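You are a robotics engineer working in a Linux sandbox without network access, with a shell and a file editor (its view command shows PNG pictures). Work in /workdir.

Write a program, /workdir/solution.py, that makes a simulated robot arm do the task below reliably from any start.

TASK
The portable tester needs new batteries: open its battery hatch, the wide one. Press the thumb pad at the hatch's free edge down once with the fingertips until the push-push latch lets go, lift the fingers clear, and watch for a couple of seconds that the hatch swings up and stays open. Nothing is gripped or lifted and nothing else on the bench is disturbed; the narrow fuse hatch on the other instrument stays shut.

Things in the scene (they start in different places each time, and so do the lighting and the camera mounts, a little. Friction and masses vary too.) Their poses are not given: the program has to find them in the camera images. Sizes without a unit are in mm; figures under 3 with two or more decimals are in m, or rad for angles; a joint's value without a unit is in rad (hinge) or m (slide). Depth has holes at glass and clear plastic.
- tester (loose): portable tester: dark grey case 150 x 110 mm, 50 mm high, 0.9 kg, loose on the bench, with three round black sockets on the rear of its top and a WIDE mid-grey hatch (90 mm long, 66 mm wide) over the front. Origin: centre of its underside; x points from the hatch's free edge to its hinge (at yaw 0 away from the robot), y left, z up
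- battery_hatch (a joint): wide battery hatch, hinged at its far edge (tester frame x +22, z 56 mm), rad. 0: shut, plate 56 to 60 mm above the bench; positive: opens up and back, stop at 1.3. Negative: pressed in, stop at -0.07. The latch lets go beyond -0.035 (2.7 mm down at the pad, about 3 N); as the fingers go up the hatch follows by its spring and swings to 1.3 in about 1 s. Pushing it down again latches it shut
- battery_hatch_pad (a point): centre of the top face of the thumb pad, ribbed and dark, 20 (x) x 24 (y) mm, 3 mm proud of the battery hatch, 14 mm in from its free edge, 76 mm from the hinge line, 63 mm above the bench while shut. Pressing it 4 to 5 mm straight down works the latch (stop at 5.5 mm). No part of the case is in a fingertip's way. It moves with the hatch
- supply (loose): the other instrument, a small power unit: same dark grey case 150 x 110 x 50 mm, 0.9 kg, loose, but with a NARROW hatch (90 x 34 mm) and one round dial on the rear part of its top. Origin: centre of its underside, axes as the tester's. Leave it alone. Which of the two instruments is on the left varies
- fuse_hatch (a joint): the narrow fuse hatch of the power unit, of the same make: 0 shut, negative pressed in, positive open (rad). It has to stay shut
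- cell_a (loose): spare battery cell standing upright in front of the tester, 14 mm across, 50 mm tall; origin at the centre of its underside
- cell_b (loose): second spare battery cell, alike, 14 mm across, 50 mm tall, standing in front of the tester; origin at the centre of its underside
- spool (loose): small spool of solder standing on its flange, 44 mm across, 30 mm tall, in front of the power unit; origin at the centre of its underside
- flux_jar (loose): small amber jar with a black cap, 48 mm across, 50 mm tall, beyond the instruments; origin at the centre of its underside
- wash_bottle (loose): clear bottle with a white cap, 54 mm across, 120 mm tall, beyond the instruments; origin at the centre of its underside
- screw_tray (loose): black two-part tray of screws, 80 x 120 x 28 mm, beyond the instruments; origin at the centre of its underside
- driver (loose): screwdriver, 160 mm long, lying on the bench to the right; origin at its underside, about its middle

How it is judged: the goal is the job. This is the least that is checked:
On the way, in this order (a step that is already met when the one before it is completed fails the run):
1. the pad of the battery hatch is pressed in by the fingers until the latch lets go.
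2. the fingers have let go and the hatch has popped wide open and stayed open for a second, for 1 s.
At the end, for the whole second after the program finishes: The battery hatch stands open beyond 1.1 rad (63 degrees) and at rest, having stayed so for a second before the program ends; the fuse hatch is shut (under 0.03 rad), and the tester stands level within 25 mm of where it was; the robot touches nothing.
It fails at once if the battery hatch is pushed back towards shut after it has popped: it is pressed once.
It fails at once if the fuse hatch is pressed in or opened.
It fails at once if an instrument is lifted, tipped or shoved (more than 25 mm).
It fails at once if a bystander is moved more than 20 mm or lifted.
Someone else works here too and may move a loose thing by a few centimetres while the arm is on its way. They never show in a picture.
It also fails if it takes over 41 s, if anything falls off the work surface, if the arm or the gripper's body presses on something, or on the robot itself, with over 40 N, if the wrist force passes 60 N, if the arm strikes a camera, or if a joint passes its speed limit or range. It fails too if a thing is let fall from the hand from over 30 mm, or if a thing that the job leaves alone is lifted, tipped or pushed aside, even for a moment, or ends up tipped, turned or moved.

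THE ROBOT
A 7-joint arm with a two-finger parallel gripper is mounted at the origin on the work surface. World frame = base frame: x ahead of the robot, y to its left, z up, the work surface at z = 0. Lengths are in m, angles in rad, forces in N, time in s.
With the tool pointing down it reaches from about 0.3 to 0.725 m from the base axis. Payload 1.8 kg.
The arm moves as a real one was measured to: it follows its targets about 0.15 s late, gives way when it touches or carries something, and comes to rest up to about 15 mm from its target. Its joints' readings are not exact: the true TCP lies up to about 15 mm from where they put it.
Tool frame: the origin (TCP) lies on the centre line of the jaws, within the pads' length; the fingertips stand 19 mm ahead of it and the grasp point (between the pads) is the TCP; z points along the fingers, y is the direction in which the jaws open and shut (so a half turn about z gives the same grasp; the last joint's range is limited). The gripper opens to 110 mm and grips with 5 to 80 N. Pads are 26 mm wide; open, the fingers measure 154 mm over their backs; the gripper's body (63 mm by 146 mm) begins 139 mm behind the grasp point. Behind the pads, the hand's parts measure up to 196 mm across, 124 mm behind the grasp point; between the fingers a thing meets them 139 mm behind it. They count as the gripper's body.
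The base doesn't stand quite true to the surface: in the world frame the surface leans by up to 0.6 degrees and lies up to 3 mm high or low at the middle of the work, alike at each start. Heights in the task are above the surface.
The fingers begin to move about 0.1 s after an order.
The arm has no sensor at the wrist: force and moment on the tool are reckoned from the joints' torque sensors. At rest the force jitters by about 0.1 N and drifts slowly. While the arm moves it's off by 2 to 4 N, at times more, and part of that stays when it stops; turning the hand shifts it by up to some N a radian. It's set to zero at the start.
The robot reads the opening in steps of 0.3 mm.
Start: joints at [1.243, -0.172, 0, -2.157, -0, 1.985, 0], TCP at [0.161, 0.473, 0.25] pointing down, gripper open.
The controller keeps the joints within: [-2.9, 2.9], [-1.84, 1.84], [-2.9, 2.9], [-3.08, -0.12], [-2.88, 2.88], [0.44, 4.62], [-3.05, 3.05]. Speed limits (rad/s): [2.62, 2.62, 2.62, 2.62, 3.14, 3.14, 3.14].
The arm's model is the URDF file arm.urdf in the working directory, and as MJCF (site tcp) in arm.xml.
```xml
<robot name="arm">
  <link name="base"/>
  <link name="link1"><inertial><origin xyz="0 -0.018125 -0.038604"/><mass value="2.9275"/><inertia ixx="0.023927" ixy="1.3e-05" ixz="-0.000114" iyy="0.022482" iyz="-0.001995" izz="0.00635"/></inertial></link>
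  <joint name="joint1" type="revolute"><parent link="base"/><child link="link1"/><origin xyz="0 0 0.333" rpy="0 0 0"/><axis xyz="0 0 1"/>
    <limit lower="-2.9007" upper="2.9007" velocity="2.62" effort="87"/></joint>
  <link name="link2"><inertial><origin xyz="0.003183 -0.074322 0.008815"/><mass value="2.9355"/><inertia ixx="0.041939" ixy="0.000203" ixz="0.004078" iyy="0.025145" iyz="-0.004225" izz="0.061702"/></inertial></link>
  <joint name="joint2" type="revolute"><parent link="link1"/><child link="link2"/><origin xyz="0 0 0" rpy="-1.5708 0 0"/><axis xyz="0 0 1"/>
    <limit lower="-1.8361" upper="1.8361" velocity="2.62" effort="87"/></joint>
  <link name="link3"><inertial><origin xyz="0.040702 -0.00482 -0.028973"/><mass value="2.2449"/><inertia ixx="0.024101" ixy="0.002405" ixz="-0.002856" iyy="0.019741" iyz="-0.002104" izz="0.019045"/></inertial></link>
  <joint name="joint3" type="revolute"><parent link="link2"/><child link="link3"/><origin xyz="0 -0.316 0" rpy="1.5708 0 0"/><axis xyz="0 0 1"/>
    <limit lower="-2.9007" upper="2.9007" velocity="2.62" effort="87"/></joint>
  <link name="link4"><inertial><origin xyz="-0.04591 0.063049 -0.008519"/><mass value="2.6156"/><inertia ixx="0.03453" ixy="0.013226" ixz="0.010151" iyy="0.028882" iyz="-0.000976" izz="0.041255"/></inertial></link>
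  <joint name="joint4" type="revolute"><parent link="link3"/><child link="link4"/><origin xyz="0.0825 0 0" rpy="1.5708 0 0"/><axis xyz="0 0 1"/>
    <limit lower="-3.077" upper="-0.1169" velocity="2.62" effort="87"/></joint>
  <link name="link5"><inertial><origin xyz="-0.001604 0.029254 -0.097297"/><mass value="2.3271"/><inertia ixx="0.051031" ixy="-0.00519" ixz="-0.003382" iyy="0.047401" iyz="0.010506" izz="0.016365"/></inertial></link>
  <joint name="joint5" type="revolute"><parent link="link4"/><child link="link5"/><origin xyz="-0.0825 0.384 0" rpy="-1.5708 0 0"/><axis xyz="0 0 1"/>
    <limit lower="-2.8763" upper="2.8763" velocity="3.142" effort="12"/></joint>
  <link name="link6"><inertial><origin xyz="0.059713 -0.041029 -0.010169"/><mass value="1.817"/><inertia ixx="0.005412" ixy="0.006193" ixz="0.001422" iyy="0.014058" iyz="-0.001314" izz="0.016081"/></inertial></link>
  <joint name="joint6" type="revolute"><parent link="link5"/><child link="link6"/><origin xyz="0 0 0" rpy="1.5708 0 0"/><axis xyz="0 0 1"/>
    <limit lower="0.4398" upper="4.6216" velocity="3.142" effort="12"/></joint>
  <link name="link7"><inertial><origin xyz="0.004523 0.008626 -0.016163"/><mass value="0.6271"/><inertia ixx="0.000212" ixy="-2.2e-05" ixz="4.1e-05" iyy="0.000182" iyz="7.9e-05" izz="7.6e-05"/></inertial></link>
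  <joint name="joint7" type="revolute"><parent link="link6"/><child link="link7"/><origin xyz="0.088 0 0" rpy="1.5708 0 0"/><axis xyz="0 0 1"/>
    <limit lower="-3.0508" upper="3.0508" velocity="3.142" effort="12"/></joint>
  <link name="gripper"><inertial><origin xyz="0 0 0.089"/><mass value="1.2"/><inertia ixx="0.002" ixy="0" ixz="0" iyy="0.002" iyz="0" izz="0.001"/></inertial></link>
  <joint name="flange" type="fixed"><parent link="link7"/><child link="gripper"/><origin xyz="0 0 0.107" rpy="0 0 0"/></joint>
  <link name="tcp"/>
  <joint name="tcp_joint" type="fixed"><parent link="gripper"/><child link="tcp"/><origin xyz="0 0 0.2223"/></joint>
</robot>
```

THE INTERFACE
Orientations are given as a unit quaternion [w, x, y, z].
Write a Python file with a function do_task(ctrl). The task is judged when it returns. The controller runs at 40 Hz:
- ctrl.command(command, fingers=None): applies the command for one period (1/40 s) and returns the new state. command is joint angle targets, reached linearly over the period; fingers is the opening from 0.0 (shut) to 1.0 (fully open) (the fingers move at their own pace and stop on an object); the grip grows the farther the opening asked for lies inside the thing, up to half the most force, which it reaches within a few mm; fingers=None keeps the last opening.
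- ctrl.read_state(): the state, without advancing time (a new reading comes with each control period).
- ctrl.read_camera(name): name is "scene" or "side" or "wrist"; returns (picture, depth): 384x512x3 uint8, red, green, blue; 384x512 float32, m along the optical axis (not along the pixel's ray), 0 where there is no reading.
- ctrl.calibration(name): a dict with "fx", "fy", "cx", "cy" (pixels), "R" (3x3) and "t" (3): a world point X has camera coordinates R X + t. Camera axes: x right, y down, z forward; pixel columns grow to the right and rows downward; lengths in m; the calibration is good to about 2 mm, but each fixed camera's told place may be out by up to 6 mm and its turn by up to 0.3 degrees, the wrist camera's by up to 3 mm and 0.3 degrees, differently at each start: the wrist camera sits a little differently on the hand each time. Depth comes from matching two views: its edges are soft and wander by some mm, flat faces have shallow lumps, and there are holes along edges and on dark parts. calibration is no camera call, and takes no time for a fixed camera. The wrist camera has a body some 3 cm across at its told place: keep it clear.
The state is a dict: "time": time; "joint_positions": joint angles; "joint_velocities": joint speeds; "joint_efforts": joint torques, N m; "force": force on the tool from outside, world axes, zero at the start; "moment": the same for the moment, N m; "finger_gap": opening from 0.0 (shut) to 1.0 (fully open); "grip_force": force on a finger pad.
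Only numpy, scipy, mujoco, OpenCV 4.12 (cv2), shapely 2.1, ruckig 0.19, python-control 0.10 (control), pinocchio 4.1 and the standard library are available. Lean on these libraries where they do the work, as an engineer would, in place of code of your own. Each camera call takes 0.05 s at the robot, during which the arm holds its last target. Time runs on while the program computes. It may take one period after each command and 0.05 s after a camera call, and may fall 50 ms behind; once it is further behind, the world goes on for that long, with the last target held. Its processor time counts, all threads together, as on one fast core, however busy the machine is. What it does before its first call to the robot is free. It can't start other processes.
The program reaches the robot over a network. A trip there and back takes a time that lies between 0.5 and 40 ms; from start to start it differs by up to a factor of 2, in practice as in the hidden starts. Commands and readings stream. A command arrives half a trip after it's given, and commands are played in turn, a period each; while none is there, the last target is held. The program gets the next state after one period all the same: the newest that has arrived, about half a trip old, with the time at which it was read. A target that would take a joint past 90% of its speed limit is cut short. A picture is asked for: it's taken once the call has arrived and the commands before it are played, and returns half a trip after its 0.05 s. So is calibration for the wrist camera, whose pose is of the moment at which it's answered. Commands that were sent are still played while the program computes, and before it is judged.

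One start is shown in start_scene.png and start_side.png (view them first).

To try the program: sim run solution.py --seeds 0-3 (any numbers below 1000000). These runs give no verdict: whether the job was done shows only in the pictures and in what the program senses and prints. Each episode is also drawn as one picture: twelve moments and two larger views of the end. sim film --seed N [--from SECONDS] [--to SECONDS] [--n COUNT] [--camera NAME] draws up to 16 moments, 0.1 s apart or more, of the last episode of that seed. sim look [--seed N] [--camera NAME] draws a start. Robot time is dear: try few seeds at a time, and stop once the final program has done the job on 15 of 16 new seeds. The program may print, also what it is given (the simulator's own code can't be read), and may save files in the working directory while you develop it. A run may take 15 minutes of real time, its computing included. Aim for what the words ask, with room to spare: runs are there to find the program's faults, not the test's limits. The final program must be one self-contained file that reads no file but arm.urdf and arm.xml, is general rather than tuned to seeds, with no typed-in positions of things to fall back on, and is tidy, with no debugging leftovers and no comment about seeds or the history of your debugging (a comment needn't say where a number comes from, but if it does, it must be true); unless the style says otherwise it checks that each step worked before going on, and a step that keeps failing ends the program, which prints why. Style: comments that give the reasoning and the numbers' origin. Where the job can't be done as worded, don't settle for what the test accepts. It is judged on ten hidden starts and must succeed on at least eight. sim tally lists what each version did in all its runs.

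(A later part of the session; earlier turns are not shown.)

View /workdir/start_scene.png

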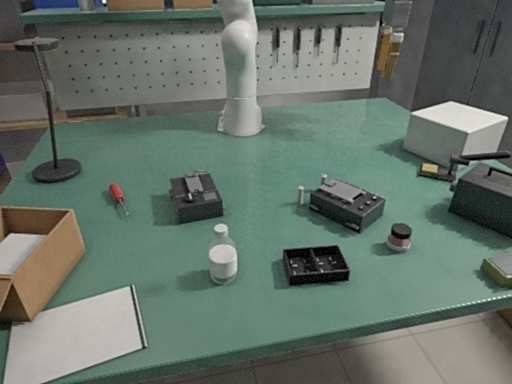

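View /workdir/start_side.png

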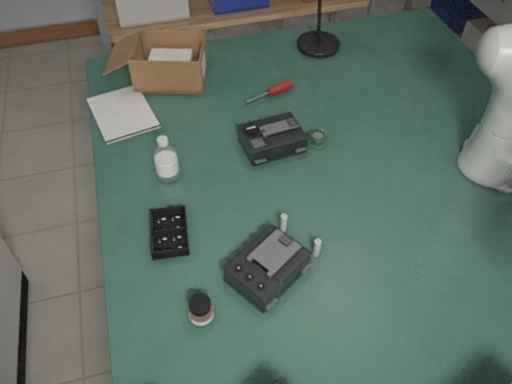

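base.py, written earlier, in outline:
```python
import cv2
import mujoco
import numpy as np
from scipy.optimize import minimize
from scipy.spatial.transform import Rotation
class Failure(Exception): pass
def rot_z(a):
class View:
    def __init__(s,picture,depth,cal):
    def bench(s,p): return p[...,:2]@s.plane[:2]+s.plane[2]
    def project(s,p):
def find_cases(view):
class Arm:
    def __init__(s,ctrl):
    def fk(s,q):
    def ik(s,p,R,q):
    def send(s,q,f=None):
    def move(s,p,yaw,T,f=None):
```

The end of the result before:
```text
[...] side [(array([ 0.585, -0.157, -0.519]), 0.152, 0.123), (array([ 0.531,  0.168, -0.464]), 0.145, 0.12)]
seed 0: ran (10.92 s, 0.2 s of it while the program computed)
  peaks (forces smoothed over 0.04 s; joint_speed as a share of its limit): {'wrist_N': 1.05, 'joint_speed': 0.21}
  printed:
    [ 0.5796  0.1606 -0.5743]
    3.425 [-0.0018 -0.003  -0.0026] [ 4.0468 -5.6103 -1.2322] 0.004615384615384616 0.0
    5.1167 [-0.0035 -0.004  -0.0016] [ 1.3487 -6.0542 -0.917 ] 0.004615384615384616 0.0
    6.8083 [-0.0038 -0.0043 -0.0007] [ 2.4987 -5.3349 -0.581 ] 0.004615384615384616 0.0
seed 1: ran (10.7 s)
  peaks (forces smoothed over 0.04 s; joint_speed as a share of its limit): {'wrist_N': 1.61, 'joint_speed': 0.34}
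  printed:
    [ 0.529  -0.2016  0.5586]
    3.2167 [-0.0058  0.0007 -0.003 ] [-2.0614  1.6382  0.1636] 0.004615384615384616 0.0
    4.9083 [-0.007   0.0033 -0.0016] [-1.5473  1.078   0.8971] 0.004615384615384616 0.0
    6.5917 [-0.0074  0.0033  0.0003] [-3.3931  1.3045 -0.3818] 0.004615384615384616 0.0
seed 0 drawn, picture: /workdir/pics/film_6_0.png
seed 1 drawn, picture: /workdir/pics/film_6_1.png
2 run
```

```bash
cd /workdir; cat > v4.py <<'E'
from base import *
import glob,pickle
np.set_printoptions(precision=4,suppress=True,linewidth=150)
rows=[]
for f in sorted(glob.glob('data/h*.pkl')):
    shots,log,p=pickle.load(open(f,'rb')); r=[];r2=[]
    for n,pic,dep,c,st in shots:
        if n!='wrist':continue
        v=View(pic,dep,c); print(v.plane,[(p,round(a,3),round(b,3)) for p,a,b in find_cases(v)])
        H=np.zeros(dep.shape);H[dep>0]=v.heights
        h=cv2.applyColorMap(np.clip((H-.04)/.03*255,0,255).astype('u1'),cv2.COLORMAP_TURBO);h[dep==0]=0
        r.append(pic[...,::-1]);r2.append(h)
    rows+=[np.hstack(r),np.hstack(r2)]
cv2.imwrite('pics/a.png',np.vstack(rows))
class C:
    def read_state(s):return log[0][1]
a=Arm(C())
for q,s in log[-130::4]: print(s['time'],a.fk(q)[0],a.fk(s['joint_positions'])[0],s['force'])
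E
python v4.py; python -c "import matplotlib"
```

View /workdir/pics/a.png

View /workdir/pics/film_6_0.png

```text
[ 0.024  -0.0096 -0.0069] [(array([ 0.5891,  0.1546, -0.588 ]), 0.155, 0.116)]
[ 0.0234 -0.0087 -0.0067] [(array([ 0.5868,  0.1567, -0.5667]), 0.16, 0.116)]
[ 0.0227 -0.0076 -0.0066] [(array([ 0.5842,  0.1593, -0.5743]), 0.152, 0.117)]
[ 0.0058 -0.017  -0.0057] [(array([ 0.5238, -0.2117,  0.5404]), 0.163, 0.115)]
[ 0.0043 -0.0144 -0.0038] [(array([ 0.5278, -0.2057,  0.5404]), 0.154, 0.116)]
[ 0.0041 -0.013  -0.0029] [(array([ 0.5333, -0.2012,  0.5586]), 0.142, 0.117)]
5.8667 [ 0.4832 -0.2302  0.1131] [ 0.4765 -0.222   0.124 ] [-2.4706  0.0272 -0.9153]
5.9667 [ 0.4832 -0.2302  0.112 ] [ 0.4762 -0.2233  0.1182] [-3.0575  0.796  -0.007 ]
6.0667 [ 0.4832 -0.2302  0.112 ] [ 0.4761 -0.225   0.1144] [0.281  0.7387 0.0349]
6.1667 [ 0.4832 -0.2302  0.112 ] [ 0.4759 -0.2261  0.1126] [-2.6786  0.2617 -0.4914]
6.2667 [ 0.4832 -0.2302  0.112 ] [ 0.4758 -0.2266  0.1123] [-3.5045  1.3181 -0.2374]
6.3667 [ 0.4832 -0.2302  0.112 ] [ 0.4759 -0.2268  0.1123] [-3.7274  1.0061 -0.6248]
6.4667 [ 0.4832 -0.2302  0.112 ] [ 0.4758 -0.2269  0.1123] [-3.7407  1.2846 -0.4129]
6.5667 [ 0.4832 -0.2302  0.112 ] [ 0.4758 -0.2269  0.1123] [-3.43    1.3514 -0.383 ]
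6.9417 [ 0.4832 -0.2302  0.112 ] [ 0.4758 -0.2269  0.1123] [-3.1726  1.5785 -0.2356]
7.0417 [ 0.4832 -0.2302  0.112 ] [ 0.4758 -0.2269  0.1123] [-3.0889  1.4897 -0.274 ]
7.1417 [ 0.4832 -0.2302  0.1118] [ 0.4758 -0.2269  0.1123] [-3.2541  1.3612 -0.1694]
7.2417 [ 0.4832 -0.2302  0.1116] [ 0.4759 -0.2269  0.1123] [-3.3274  1.2893 -0.2737]
7.3417 [ 0.4832 -0.2302  0.1113] [ 0.4759 -0.2269  0.1123] [-3.4057  1.2858  0.169 ]
7.4417 [ 0.4832 -0.2302  0.1108] [ 0.476  -0.2267  0.1123] [-3.9621  1.0473 -0.1656]
7.5417 [ 0.4832 -0.2302  0.1103] [ 0.4761 -0.2265  0.1122] [-3.9938  1.306   0.182 ]
7.6417 [ 0.4832 -0.2302  0.1096] [ 0.4762 -0.2263  0.1121] [-2.6034  0.7521  0.3143]
7.7417 [ 0.4832 -0.2302  0.1089] [ 0.4763 -0.226   0.1119] [-1.8958  0.609   0.9759]
7.8417 [ 0.4832 -0.2302  0.1082] [ 0.4765 -0.2258  0.1116] [-1.8336  0.9099  0.9283]
7.9417 [ 0.4832 -0.2302  0.1074] [ 0.4766 -0.2256  0.1112] [-1.2928 -0.2779  1.0564]
8.0417 [ 0.4832 -0.2302  0.1067] [ 0.4767 -0.2256  0.1107] [-0.8896 -0.6611  1.7868]
8.1417 [ 0.4832 -0.2302  0.106 ] [ 0.4767 -0.2256  0.11  ] [-0.5998  0.7451  2.0153]
8.2417 [ 0.4832 -0.2302  0.1054] [ 0.4768 -0.2257  0.1093] [-1.2332  1.2493  1.1669]
8.3417 [ 0.4832 -0.2302  0.1049] [ 0.4768 -0.2258  0.1086] [-1.0225 -0.2931  1.1701]
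8.4417 [ 0.4832 -0.2302  0.1045] [ 0.4768 -0.2259  0.108 ] [-1.8825  0.3814  0.4256]
8.5417 [ 0.4832 -0.2302  0.1043] [ 0.4768 -0.226   0.1074] [-2.0947  0.316   1.0189]
8.6417 [ 0.4832 -0.2302  0.1041] [ 0.4768 -0.226   0.107 ] [-2.5206  0.5146  1.0978]
8.7417 [ 0.4832 -0.2302  0.104 ] [ 0.4768 -0.2261  0.1068] [-2.1244  0.5026  1.0714]
8.8417 [ 0.4832 -0.2302  0.104 ] [ 0.4768 -0.2261  0.1066] [-2.4257  0.6337  1.3527]
8.9417 [ 0.4832 -0.2302  0.104 ] [ 0.4768 -0.2262  0.1066] [-2.6246  0.6416  1.3011]
9.0417 [ 0.4832 -0.2302  0.104 ] [ 0.4768 -0.2262  0.1065] [-2.6201  0.7396  1.1464]
9.1417 [ 0.4832 -0.2302  0.104 ] [ 0.4768 -0.2262  0.1065] [-2.5396  0.6006  1.2948]
9.2417 [ 0.4832 -0.2302  0.104 ] [ 0.4768 -0.2262  0.1065] [-2.5567  0.6161  1.3072]
9.3417 [ 0.4832 -0.2302  0.104 ] [ 0.4768 -0.2262  0.1065] [-2.5939  0.6318  1.3345]
```

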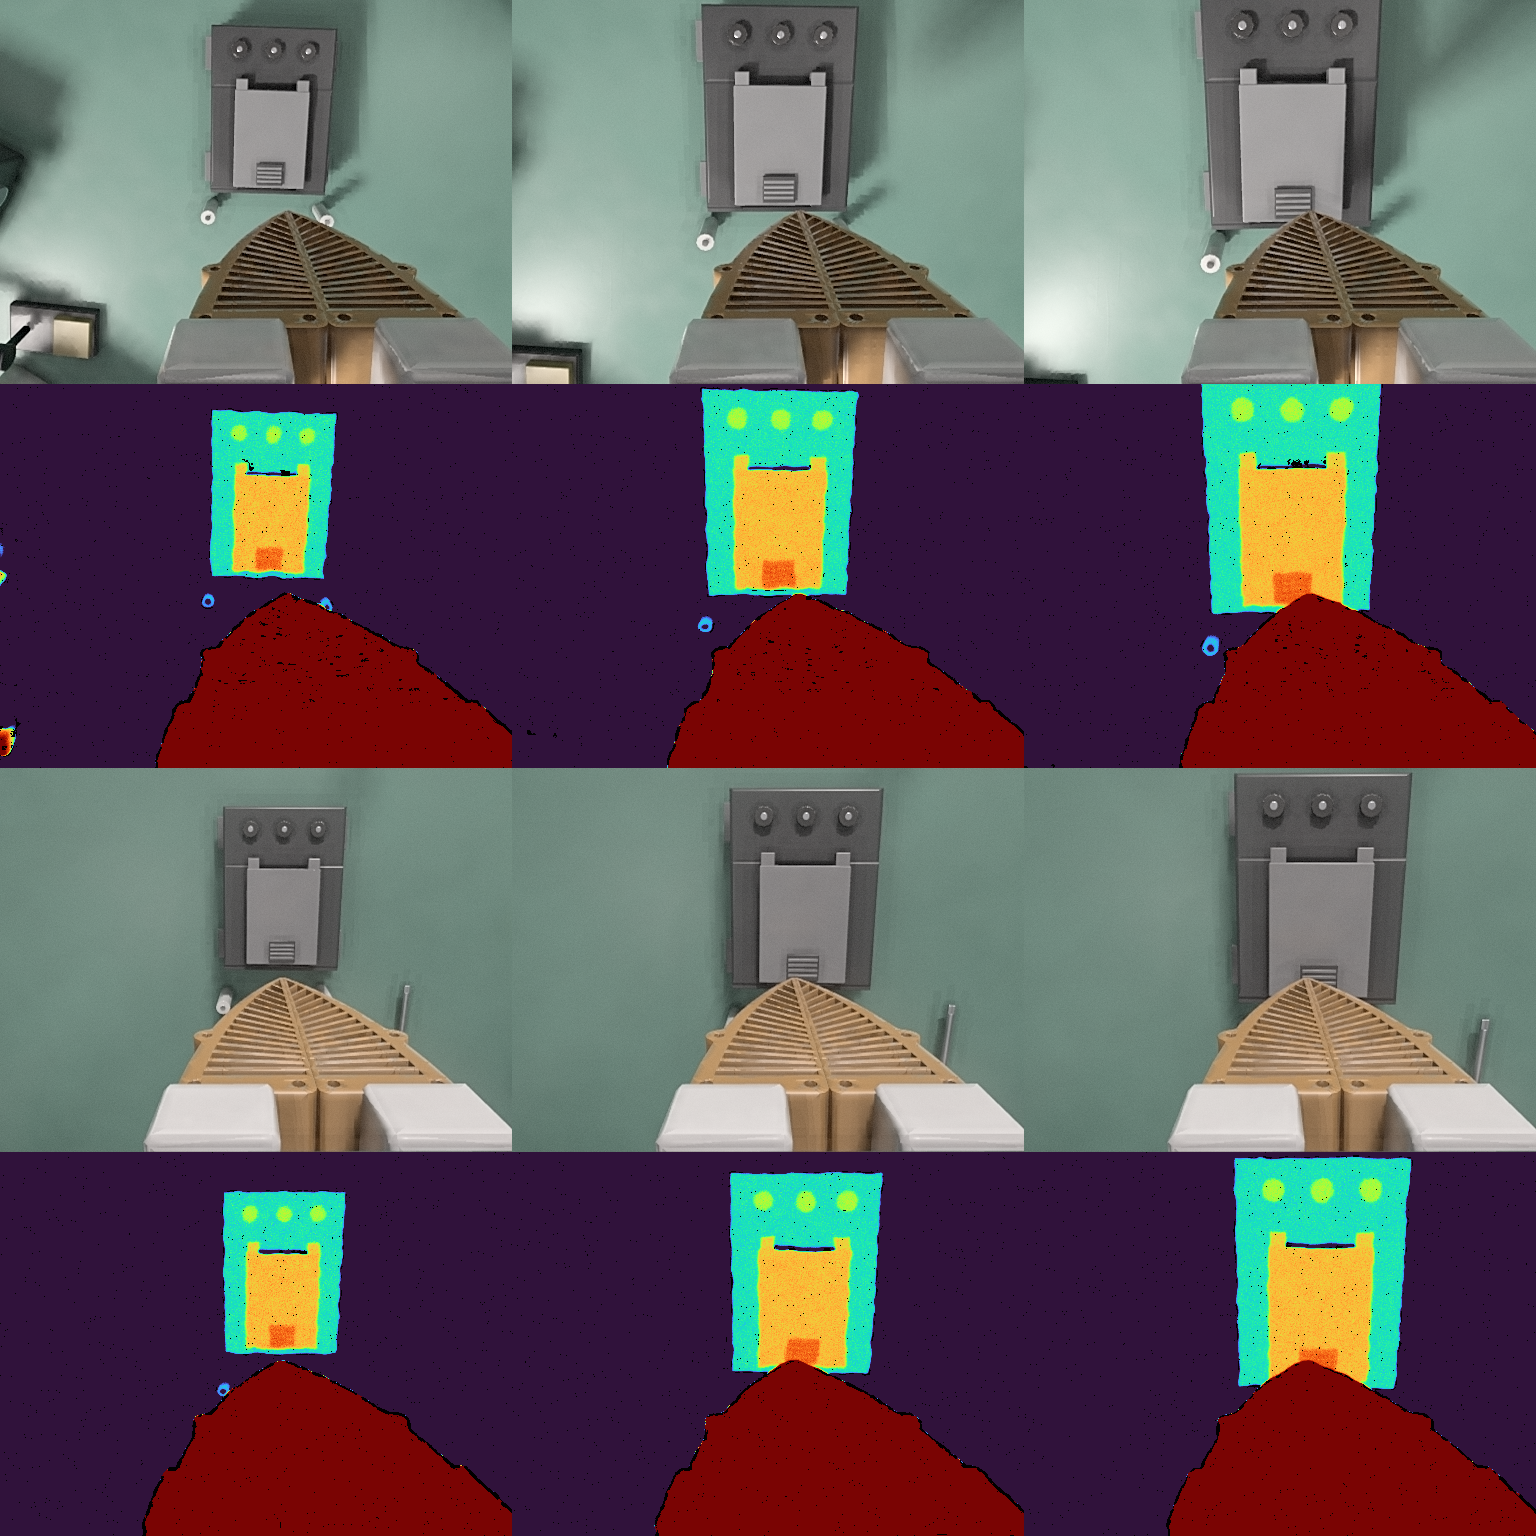

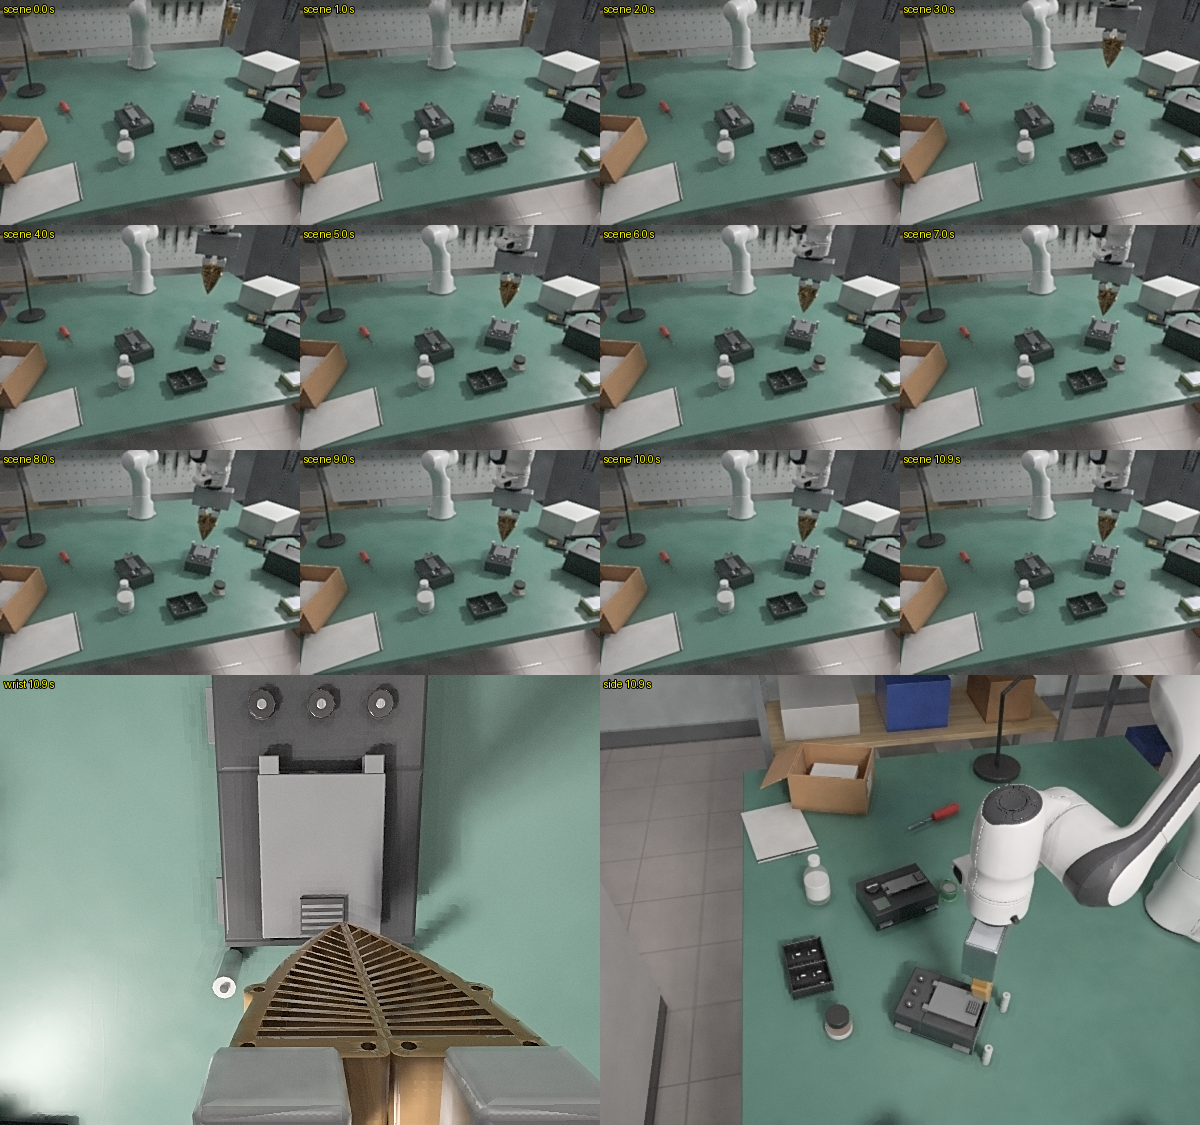

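```bash
cd /workdir; cat > solution.py <<'E'
"""Open the tester's push-push battery hatch with one press of the shut fingertips.

1. The fixed cameras find the two cases and tell the wide hatch from the narrow.
2. The wrist camera sees the hatch and the fingertips in the same depth picture, so
   their offset is free of the errors of the joint readings and of the camera mount.
3. The fingers go down in small steps while the camera measures how far the hatch has
   sunk. The latch's 3 N is no more than the error of the force reading, so force
   serves only as a guard.
4. The fingers lift clear and the camera watches that the hatch stands open.

Lengths are in m, angles in rad. "Tester frame" is the one in the task description.
"""
from dataclasses import dataclass

import cv2
import mujoco
import numpy as np
from scipy.spatial.transform import Rotation

cv2.setNumThreads(1)  # the processor time of all threads counts

# From the task description.
PERIOD = 1 / 40
TIP_AHEAD = 0.019  # fingertips ahead of the TCP
FINGER_HALF_WIDTH = 0.013
CASE_SIZE = np.array([0.150, 0.110])
WIDE, NARROW = 0.066, 0.034  # widths of the two hatches
CASE_TOP, PLATE_TOP = 0.050, 0.060
HINGE = np.array([0.022, 0.0, 0.056])
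PAD_RADIUS = 0.076  # from the hinge line
PAD = np.array([HINGE[0] - PAD_RADIUS, 0.0, 0.063])
OPEN_ANGLE = 1.1

# Measured in wrist pictures: the plate's rear edge, between its two hinge knuckles.
PLATE_REAR = 0.018

# Heights of the fingertips above the pad.
SURVEY_GAP = 0.13  # above the open hatch too, whose edge stands 0.08 over the pad
NEAR_GAP = 0.04
READY_GAP = 0.012  # well over the 3 mm by which the wrist camera's place may be out

AIM_TOLERANCE = 0.003  # a quarter of the pad's half width
AIM_LOST = 0.008  # further off than this, the fingertips near the pad's edge
PRESS_DEPTH = 0.004  # the latch lets go at 2.7 mm, the stop is at 5.5 mm
PRESS_FORCE_LIMIT = 12.0  # latch 3 N plus reading error 4 N, with margin
WATCH_TIME = 2.0
LAST_START = 25.0  # an attempt takes some 14 s of the 41 s allowed

TOOL_DOWN = np.diag([1.0, -1.0, -1.0])


class Failure(Exception):
    """A step could not be completed; the message says why."""


def rot_z(angle):
    return Rotation.from_euler("z", angle).as_matrix()


# ------------------------------------------------------------------------------ arm


class Arm:
    """Straight moves of the downward-pointing, shut fingertips."""

    def __init__(self):
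        self.model = mujoco.MjModel.from_xml_path("arm.xml")
        self.data = mujoco.MjData(self.model)

    def attach(self, ctrl):
        self.ctrl = ctrl
        self.state = ctrl.read_state()
        self.target = np.array(self.state["joint_positions"])

    def tip_pose(self, joints):
        self.data.qpos[:] = joints
        mujoco.mj_kinematics(self.model, self.data)
        site = self.data.site("tcp")
        axes = site.xmat.reshape(3, 3).copy()
        return site.xpos + TIP_AHEAD * axes[:, 2], axes

    def solve(self, tip, yaw):
        """Damped least-squares inverse kinematics, starting from the last target."""
        goal_axes = rot_z(yaw) @ TOOL_DOWN
        joints = self.target
        jac = np.zeros((6, 7))
        for _ in range(30):
            point, axes = self.tip_pose(joints)
            error = np.r_[tip - point, Rotation.from_matrix(goal_axes @ axes.T).as_rotvec()]
            if np.abs(error).max() < 1e-5:
                low, high = self.model.jnt_range.T
                if np.all((joints > low + 0.05) & (joints < high - 0.05)):
                    return joints
                break
            mujoco.mj_comPos(self.model, self.data)
            mujoco.mj_jac(self.model, self.data, jac[:3], jac[3:], point,
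                          self.model.body("gripper").id)
            joints = joints + jac.T @ np.linalg.solve(jac @ jac.T + 1e-5 * np.eye(6), error)
        raise Failure(f"the point {np.round(tip, 3)} is out of reach")

    def send(self, joints):
        self.target = joints
        self.state = self.ctrl.command(joints, 0.0)

    def hold(self, duration):
        for _ in range(round(duration / PERIOD)):
            self.send(self.target)

    def shift(self, offset, yaw=None, duration=None):
        """Move the target by `offset` (and turn it to `yaw`) on a minimum-jerk profile."""
        start, axes = self.tip_pose(self.target)
        start_yaw = np.arctan2(axes[1, 0], axes[0, 0])
        turn = 0.0 if yaw is None else yaw - start_yaw
        if duration is None:
            # The profile's peak acceleration is 5.8 * distance / duration^2: 0.5 m/s^2
            # here, gentle enough that the arm does not swing at the end.
            duration = max(0.3, 3.4 * np.sqrt(np.linalg.norm(offset)), 1.5 * abs(turn))
        steps = round(duration / PERIOD)
        for u in np.arange(1, steps + 1) / steps:
            share = u**3 * (10 - 15 * u + 6 * u**2)
            self.send(self.solve(start + share * np.asarray(offset), start_yaw + share * turn))

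    def move(self, tip, yaw):
        self.shift(tip - self.tip_pose(self.target)[0], yaw)

    def settle(self):
        """Wait out the arm's 0.15 s lag, then until the joints have all but stopped."""
        self.hold(0.25)
        for _ in range(20):
            if np.abs(self.state["joint_velocities"]).max() < 0.01:
                break
            self.send(self.target)


# ----------------------------------------------------------------------- perception


class View:
    """One picture, with its depth as world points and their heights above the bench.

    The bench plane is fitted anew in each picture, which takes out the errors in the
    camera's height and tilt.
    """

    def __init__(self, ctrl, name):
        self.picture, depth = ctrl.read_camera(name)
        cal = ctrl.calibration(name)
        self.R, self.t = np.asarray(cal["R"]), np.asarray(cal["t"])
        self.focal = np.array([cal["fx"], cal["fy"]])
        self.centre = np.array([cal["cx"], cal["cy"]])
        v, u = np.nonzero(depth > 0)
        z = depth[v, u][:, None]
        self.points = (np.c_[(np.c_[u, v] - self.centre) / self.focal * z, z] - self.t) @ self.R

        low = self.points[::11]
        low = low[(np.abs(low[:, 2]) < 0.035) & (np.hypot(low[:, 0], low[:, 1]) < 0.85)]
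        if len(low) < 300:
            raise Failure(f"the {name} camera does not see the bench")
        design = np.c_[low[:, :2], np.ones(len(low))]
        keep = np.abs(low[:, 2] - np.median(low[:, 2])) < 0.01
        for _ in range(4):
            self.plane = np.linalg.lstsq(design[keep], low[keep, 2], rcond=None)[0]
            residual = design @ self.plane - low[:, 2]
            keep = np.abs(residual) < 2.5 * residual[keep].std()
        self.heights = self.points[:, 2] - self.bench(self.points)

    def bench(self, points):
        return points[..., :2] @ self.plane[:2] + self.plane[2]

    def to_world(self, pose, local):
        """World points from points in the frame of a case at pose (x, y, yaw)."""
        world = local @ rot_z(pose[2]).T + [pose[0], pose[1], 0.0]
        world[..., 2] += self.bench(world)
        return world

    def points_in(self, pose):
        """The depth points in the frame of a case at pose (x, y, yaw)."""
        return np.c_[self.points[:, :2] - pose[:2], self.heights] @ rot_z(pose[2])

    def brightness(self, world):
        camera = world @ self.R.T + self.t
        pixels = (camera[..., :2] / camera[..., 2:] * self.focal + self.centre).astype(np.float32)
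        grey = cv2.cvtColor(self.picture, cv2.COLOR_RGB2GRAY)
        return cv2.remap(grey, pixels, None, cv2.INTER_LINEAR).astype(np.float32)

    def flat_tops(self, low, high, cell, least_width, near, reach, yaw):
        """Rectangles round the patches that lie between two heights, seen from above.

        Only patches within `reach` of `near` and at least `least_width` across count.
        Each is given as (pose, size), with x along the side that is nearest to `yaw`;
        with yaw None, along the longer side, pointing away from the robot.
        """
        corner, count = near - reach, int(2 * reach / cell)
        xy = self.points[(self.heights > low) & (self.heights < high), :2]
        index = np.floor((xy - corner) / cell).astype(int)
        index = index[((index >= 0) & (index < count)).all(axis=1)]
        grid = np.zeros((count, count), np.uint8)
        grid[index[:, 1], index[:, 0]] = 1
        # Closing fills the holes in the depth; opening removes whatever is thinner.
        grid = cv2.morphologyEx(grid, cv2.MORPH_CLOSE, np.ones((5, 5), np.uint8))
        disc = cv2.getStructuringElement(cv2.MORPH_ELLIPSE, (int(least_width / cell) | 1,) * 2)
        grid = cv2.morphologyEx(grid, cv2.MORPH_OPEN, disc)
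        found = []
        for outline in cv2.findContours(grid, cv2.RETR_EXTERNAL, cv2.CHAIN_APPROX_SIMPLE)[0]:
            middle, size, degrees = cv2.minAreaRect(outline)
            angle, size = np.radians(degrees), np.array(size) * cell
            swap = size[1] > size[0] if yaw is None else abs(np.cos(angle - yaw)) < np.sqrt(0.5)
            if swap:
                angle, size = angle + np.pi / 2, size[::-1]
            ahead = yaw or 0.0
            angle = ahead + (angle - ahead + np.pi / 2) % np.pi - np.pi / 2
            found.append((np.r_[corner + (np.array(middle) + 0.5) * cell, angle], size))
        return found


def wideness(view, pose):
    """How much better the light band across a case's top fits the wide hatch than the narrow."""
    along, across = np.arange(-0.036, 0.011, 0.002), np.arange(-0.054, 0.055, 0.002)
    local = np.stack(np.broadcast_arrays(along[:, None], across, PLATE_TOP), axis=-1)
    profile = view.brightness(view.to_world(pose, local)).mean(axis=0, keepdims=True)
    window = across[np.abs(across) < 0.043]  # shorter, so that it can slide 12 mm each way
    wide, narrow = (
        cv2.matchTemplate(profile, np.float32([np.abs(window) < width / 2]),
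                          cv2.TM_CCOEFF_NORMED).max()
        for width in (WIDE, NARROW))
    return wide - narrow


def survey(ctrl):
    """Poses of the instruments from the fixed cameras, the likeliest tester first."""
    cases = []
    for name in ("side", "scene"):
        view = View(ctrl, name)
        # The search covers the arm's reach. The jar and bottle are under 64 mm across.
        for pose, size in view.flat_tops(CASE_TOP - 0.012, PLATE_TOP + 0.015, 0.004, 0.064,
                                         np.zeros(2), 0.85, None):
            if np.abs(size - CASE_SIZE).max() > 0.03:
                continue
            sighting = np.r_[pose, wideness(view, pose)]
            same = [case for case in cases if np.linalg.norm(case[0][:2] - pose[:2]) < 0.05]
            if same:
                same[0].append(sighting)
            else:
                cases.append([sighting])
    means = sorted((np.mean(case, axis=0) for case in cases), key=lambda mean: -mean[3])
    return [mean[:3] for mean in means]


@dataclass
class Sighting:
    """The shut or pressed battery hatch, as the wrist camera sees it."""

    pose: np.ndarray  # of the tester: x, y, yaw
    to_pad: np.ndarray  # from the middle of the fingertips to the pad's rest position
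    sink: float  # of the pad below its rest position


def fingertips(view, arm):
    """The middle of the shut fingertips, where this wrist picture puts it.

    The camera sees the fingers' side face; its offset from where it ought to be is the
    error of the camera's mount across the fingers.
    """
    tip, axes = arm.tip_pose(arm.state["joint_positions"])
    local = (view.points - tip) @ axes
    face = local[(np.abs(local[:, 0] - FINGER_HALF_WIDTH) < 0.007) & (np.abs(local[:, 1]) < 0.03)
                 & (local[:, 2] > -0.045) & (local[:, 2] < -0.015)]
    if len(face) < 100:
        raise Failure("the wrist camera does not see the fingers")
    sides = np.percentile(face[:, 1], [5, 95])
    return tip + axes @ [np.median(face[:, 0]) - FINGER_HALF_WIDTH, sides.mean(), 0.0]


def sight_hatch(arm, guess):
    """Measure the wide hatch near pose `guess`; None if there is no shut wide hatch."""
    view = View(arm.ctrl, "wrist")
    # Half way between case top and plate; the opening cuts off the hinge knuckles.
    plates = view.flat_tops((CASE_TOP + PLATE_TOP) / 2, PAD[2] + 0.005, 0.001, 0.024,
                            guess[:2], 0.14, guess[2])
    plates = [plate for plate in plates if abs(plate[1][1] - WIDE) < 0.01 and plate[1][0] < 0.1]
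    if not plates:
        return None
    # The fingers hide the free edge, so the pose is taken from the sides and the rear edge.
    pose, size = max(plates, key=lambda plate: plate[1][0])
    pose[:2] += (size[0] / 2 - PLATE_REAR) * rot_z(pose[2])[:2, 0]

    # The plate's height against the case top on both sides of it, between pad and hinge.
    x, y, z = view.points_in(pose).T
    radius = HINGE[0] - x
    band = (radius > 0.040) & (radius < 0.058) & (z > CASE_TOP - 0.006) & (z < PAD[2] + 0.003)
    strips = [band & (np.abs(y) < 0.026),
              band & (np.abs(y - 0.045) < 0.005), band & (np.abs(y + 0.045) < 0.005)]
    if min(strip.sum() for strip in strips) < 20:
        return None
    plate, left, right = (np.median(z[strip]) for strip in strips)
    drop = PLATE_TOP - CASE_TOP - (plate - (left + right) / 2)
    sink = drop * PAD_RADIUS / radius[strips[0]].mean()
    return Sighting(pose, view.to_world(pose, PAD) - fingertips(view, arm), sink)


def hatch_angle(arm, pose):
    """The hatch's opening angle from the wrist camera; None if it is not seen."""
    x, y, z = (View(arm.ctrl, "wrist").points_in(pose) - HINGE).T
    radius = np.hypot(x, z)
    # The outer half of the plate, anywhere in its swing. Points below the hinge are case.
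    plate = (np.abs(y) < 0.028) & (radius > 0.045) & (radius < 0.088) & (z > 0) & (x < 0.02)
    if plate.sum() < 50:
        return None
    # The top face, which is what the camera sees, lies 4 mm off the plane through the hinge.
    lead = np.arcsin((PLATE_TOP - HINGE[2]) / radius[plate])
    return float(np.median(np.arctan2(z[plate], -x[plate]) - lead))


# ---------------------------------------------------------------------------- steps


def find_tester(arm):
    """Bring the fingers over the instrument that the wrist camera confirms as the tester."""
    for _ in range(2):
        for pose in survey(arm.ctrl)[:2]:
            pad = rot_z(pose[2]) @ PAD + [pose[0], pose[1], 0.0]
            arm.move(pad + [0.0, 0.0, SURVEY_GAP], pose[2])
            arm.settle()
            seen = sight_hatch(arm, pose)
            if seen:
                return seen
            if arm.state["time"] > LAST_START:
                break
    raise Failure("no instrument with a shut wide hatch was found")


def look_again(arm, seen):
    for _ in range(3):
        fresh = sight_hatch(arm, seen.pose)
        if fresh:
            return fresh
    raise Failure("the wrist camera has lost the battery hatch")


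def aim(arm, seen):
    """Come down to READY_GAP over the pad, correcting by a new picture after each move.

    The moves are relative, so the arm's resting error drops out too. The fingers only
    come close once they are over the pad, in case someone has moved the tester.
    """
    for _ in range(8):
        off, gap = np.linalg.norm(seen.to_pad[:2]), -seen.to_pad[2]
        if off < AIM_TOLERANCE and gap < READY_GAP + 0.004:
            return seen
        next_gap = READY_GAP if off < AIM_LOST and gap < NEAR_GAP + 0.015 else NEAR_GAP
        arm.shift(seen.to_pad + [0.0, 0.0, next_gap], seen.pose[2])
        arm.settle()
        seen = look_again(arm, seen)
    raise Failure("the fingertips could not be lined up with the pad")


def press(arm, seen):
    """Step down until the pad has sunk by PRESS_DEPTH. Returns the last sighting.

    The target never goes back up on the way, so the latch is worked just once.
    """
    rest_sink, rest_force = seen.sink, arm.state["force"][2]
    travel = sink = force = 0.0
    # The gap, the stroke, and as much again for the arm's give and friction.
    while travel < 2 * (READY_GAP + PRESS_DEPTH):
        touching = sink > 0.001
        off = seen.to_pad[:2]
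        if not touching and np.linalg.norm(off) > AIM_LOST:
            print("the tester is no longer under the fingertips")
            break
        step = 0.0015 if -seen.to_pad[2] > 0.006 else 0.0007
        sideways = np.zeros(2) if touching else 0.15 * off  # low gain: the arm lags a step
        arm.shift(np.r_[sideways, -step], duration=0.1)
        travel += step
        fresh = sight_hatch(arm, seen.pose)
        if fresh is None:
            print("the hatch went out of sight during the press")
            break
        seen = fresh
        sink, force = seen.sink - rest_sink, arm.state["force"][2] - rest_force
        if sink > PRESS_DEPTH or force > PRESS_FORCE_LIMIT:
            break
    print(f"pad pressed in by {sink * 1000:.1f} mm with {force:.1f} N")
    return seen


def lift_and_watch(arm, pose):
    """Lift clear and watch. True if the hatch stays open, False if it is still shut."""
    # The hatch's edge swings up and away from the pad, so straight up is out of its way.
    arm.shift([0.0, 0.0, SURVEY_GAP + 0.02], duration=1.3)
    arm.hold(0.5)
    angles = []  # the latest run of readings beyond OPEN_ANGLE, with their times
    deadline = arm.state["time"] + WATCH_TIME + 2.0
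    while arm.state["time"] < deadline:
        angle = hatch_angle(arm, pose)
        arm.hold(0.2)
        if angle is not None and angle < 0.1:
            return False
        if angle is None or angle < OPEN_ANGLE or (angles and abs(angle - angles[0][1]) > 0.05):
            angles = []
            continue
        angles.append((arm.state["time"], angle))
        if angles[-1][0] - angles[0][0] >= WATCH_TIME:
            print(f"the battery hatch has stood open at {angle:.2f} rad for {WATCH_TIME:.0f} s")
            return True
    # Touching a hatch that has popped could only push it back towards shut.
    raise Failure(f"the hatch was not seen to rest wide open (last angle: {angle})")


def open_hatch(arm):
    seen = find_tester(arm)
    while arm.state["time"] < LAST_START:
        seen = press(arm, aim(arm, seen))
        if lift_and_watch(arm, seen.pose):
            return
        print("the hatch is still shut")
        seen = look_again(arm, seen)
    raise Failure("the hatch is still shut and no time is left for another attempt")


def do_task(ctrl):
    arm = Arm()
    arm.attach(ctrl)
    try:
        open_hatch(arm)
    except Failure as failure:
        print(f"stopped: {failure}")
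E
cat > v5.py <<'E'
import solution as S, numpy as np,glob,pickle,time
np.set_printoptions(precision=4,suppress=True,linewidth=150)
class C:
    def __init__(s,d): s.d=d
    def read_camera(s,n): return s.d[n][0]
    def calibration(s,n): return s.d[n][1]
    def read_state(s): return s.d['s']
for f in sorted(glob.glob('data/g*.pkl')):
    c=C(pickle.load(open(f,'rb'))); t=time.time(); r=S.survey(c); print(r,time.time()-t)
    for n in('side','scene'):
        v=S.View(c,n); print('  ',n,[(z,S.wideness(v,p)) for p,z in v.flat_tops(.038,.075,.004,.064,np.zeros(2),.85,None)])
for f in sorted(glob.glob('data/h*.pkl')):
    shots,log,p=pickle.load(open(f,'rb'))
    for n,pic,dep,cal,st in shots:
        if n!='wrist':continue
        c=C({n:((pic,dep),cal),'s':st}); a=S.Arm();a.attach(c); t=time.time(); s=S.sight_hatch(a,p); print(s,time.time()-t)
        v=S.View(c,n); L=v.points_in(s.pose); k=(abs(L[:,0]+.054)<.02)&(abs(L[:,1])<.02)&(L[:,2]>.0622)&(L[:,2]<.067)
        tip,ax=a.tip_pose(st['joint_positions'])
        print('   pad',np.percentile(L[k],[2,50,98],axis=0).T.ravel(),'tipoff',ax.T@(S.fingertips(v,a)-tip),S.hatch_angle(a,s.pose), v.flat_tops(.055,.068,.001,.024,p[:2],.14,p[2])[0][1])
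E
python v5.py
```

```text
[array([ 0.5757,  0.1639, -0.5774]), array([ 0.6906, -0.6162, -0.3218]), array([ 0.6053, -0.1415,  0.2616])] 0.29307079315185547
   side [(array([0.147 , 0.1184]), np.float32(0.49111637)), (array([0.161 , 0.1193]), np.float32(-0.50289017)), (array([0.1391, 0.1025]), np.float32(0.329556))]
   scene [(array([0.1753, 0.1132]), np.float32(0.5145838)), (array([0.1566, 0.1159]), np.float32(-0.5329873)), (array([0.084, 0.072]), np.float32(0.2054953))]
[array([ 0.5288, -0.1994,  0.5433]), array([ 0.6845, -0.6173, -0.1974]), array([ 0.5608,  0.2433, -0.1299])] 0.04832768440246582
   side [(array([0.1563, 0.1211]), np.float32(-0.5767213)), (array([0.1535, 0.118 ]), np.float32(0.4486199)), (array([0.16  , 0.0949]), np.float32(0.403427))]
   scene [(array([0.1612, 0.1178]), np.float32(-0.59907126)), (array([0.1632, 0.1234]), np.float32(0.5322567))]
[array([ 0.4956, -0.1958,  0.0524]), array([ 0.6962, -0.6114, -0.343 ]), array([ 0.6567, -0.5728,  0.245 ]), array([ 0.4915,  0.1594, -0.3977])] 0.05004692077636719
   side [(array([0.1501, 0.1212]), np.float32(-0.5204497)), (array([0.156, 0.128]), np.float32(0.46049464)), (array([0.1372, 0.0987]), np.float32(0.28744757))]
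   scene [(array([0.1602, 0.1129]), np.float32(-0.52674437)), (array([0.1602, 0.112 ]), np.float32(0.52576244)), (array([0.129 , 0.0815]), np.float32(0.28738523))]
[array([ 0.5282,  0.1674, -0.4636]), array([ 0.7019, -0.6065, -0.245 ]), array([ 0.6512, -0.5733,  0.3588]), array([ 0.5792, -0.1594, -0.5191])] 0.0344691276550293
   side [(array([0.1467, 0.1216]), np.float32(0.45464545)), (array([0.1523, 0.124 ]), np.float32(-0.51257026)), (array([0.1368, 0.1009]), np.float32(0.23426193))]
   scene [(array([0.1449, 0.1055]), np.float32(0.48110223)), (array([0.1573, 0.1186]), np.float32(-0.53321886)), (array([0.1428, 0.0946]), np.float32(0.21283281))]
Sighting(pose=array([ 0.5904,  0.154 , -0.5646]), to_pad=array([ 0.0147, -0.0048, -0.1331]), sink=np.float64(0.00017001150098678932)) 0.18497204780578613
   pad [-0.0649 -0.0555 -0.0462 -0.0106  0.0012  0.0121  0.0622  0.0633  0.0648] tipoff [-0.0026  0.0005  0.    ] 0.003562760619088716 [0.0879 0.0683]
Sighting(pose=array([ 0.5902,  0.1553, -0.5725]), to_pad=array([ 0.0168, -0.0018, -0.0641]), sink=np.float64(0.0001538434554262616)) 0.1693592071533203
   pad [-0.0664 -0.057  -0.0474 -0.0116  0.0004  0.0115  0.0623  0.0635  0.065 ] tipoff [-0.0026  0.0005 -0.    ] 0.0044781747764937735 [0.0901 0.0678]
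Sighting(pose=array([ 0.5897,  0.1562, -0.5791]), to_pad=array([ 0.0169, -0.0003, -0.025 ]), sink=np.float64(0.00014753193457947445)) 0.028578996658325195
   pad [-0.0665 -0.0559 -0.0473 -0.0115  0.0016  0.0119  0.0623  0.0635  0.0653] tipoff [-0.0026  0.0007  0.    ] 0.0043450412608540545 [0.0889 0.0677]
Sighting(pose=array([ 0.528 , -0.208 ,  0.5404]), to_pad=array([ 0.0077, -0.0072, -0.136 ]), sink=np.float64(-9.362631659479404e-05)) 0.12360596656799316
   pad [-0.0659 -0.056  -0.046  -0.0109  0.0004  0.0106  0.0623  0.0634  0.0651] tipoff [-0.0022 -0.0024 -0.    ] 0.005341891814933417 [0.0878 0.0672]
Sighting(pose=array([ 0.5288, -0.2042,  0.5517]), to_pad=array([ 0.0101, -0.0065, -0.0668]), sink=np.float64(2.0422345645799832e-05)) 0.03362560272216797
   pad [-0.0657 -0.0554 -0.047  -0.0115 -0.0004  0.0123  0.0623  0.0635  0.0652] tipoff [-0.0023 -0.0023  0.    ] 0.0037998096891204633 [0.0899 0.0678]
Sighting(pose=array([ 0.5295, -0.2031,  0.5485]), to_pad=array([ 0.011 , -0.005 , -0.0283]), sink=np.float64(6.570535356035273e-05)) 0.10083270072937012
   pad [-0.06   -0.0518 -0.0468 -0.0118 -0.0019  0.0129  0.0623  0.0635  0.0659] tipoff [-0.0023 -0.0021 -0.    ] 0.0039054006210042097 [0.0818 0.0676]
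```

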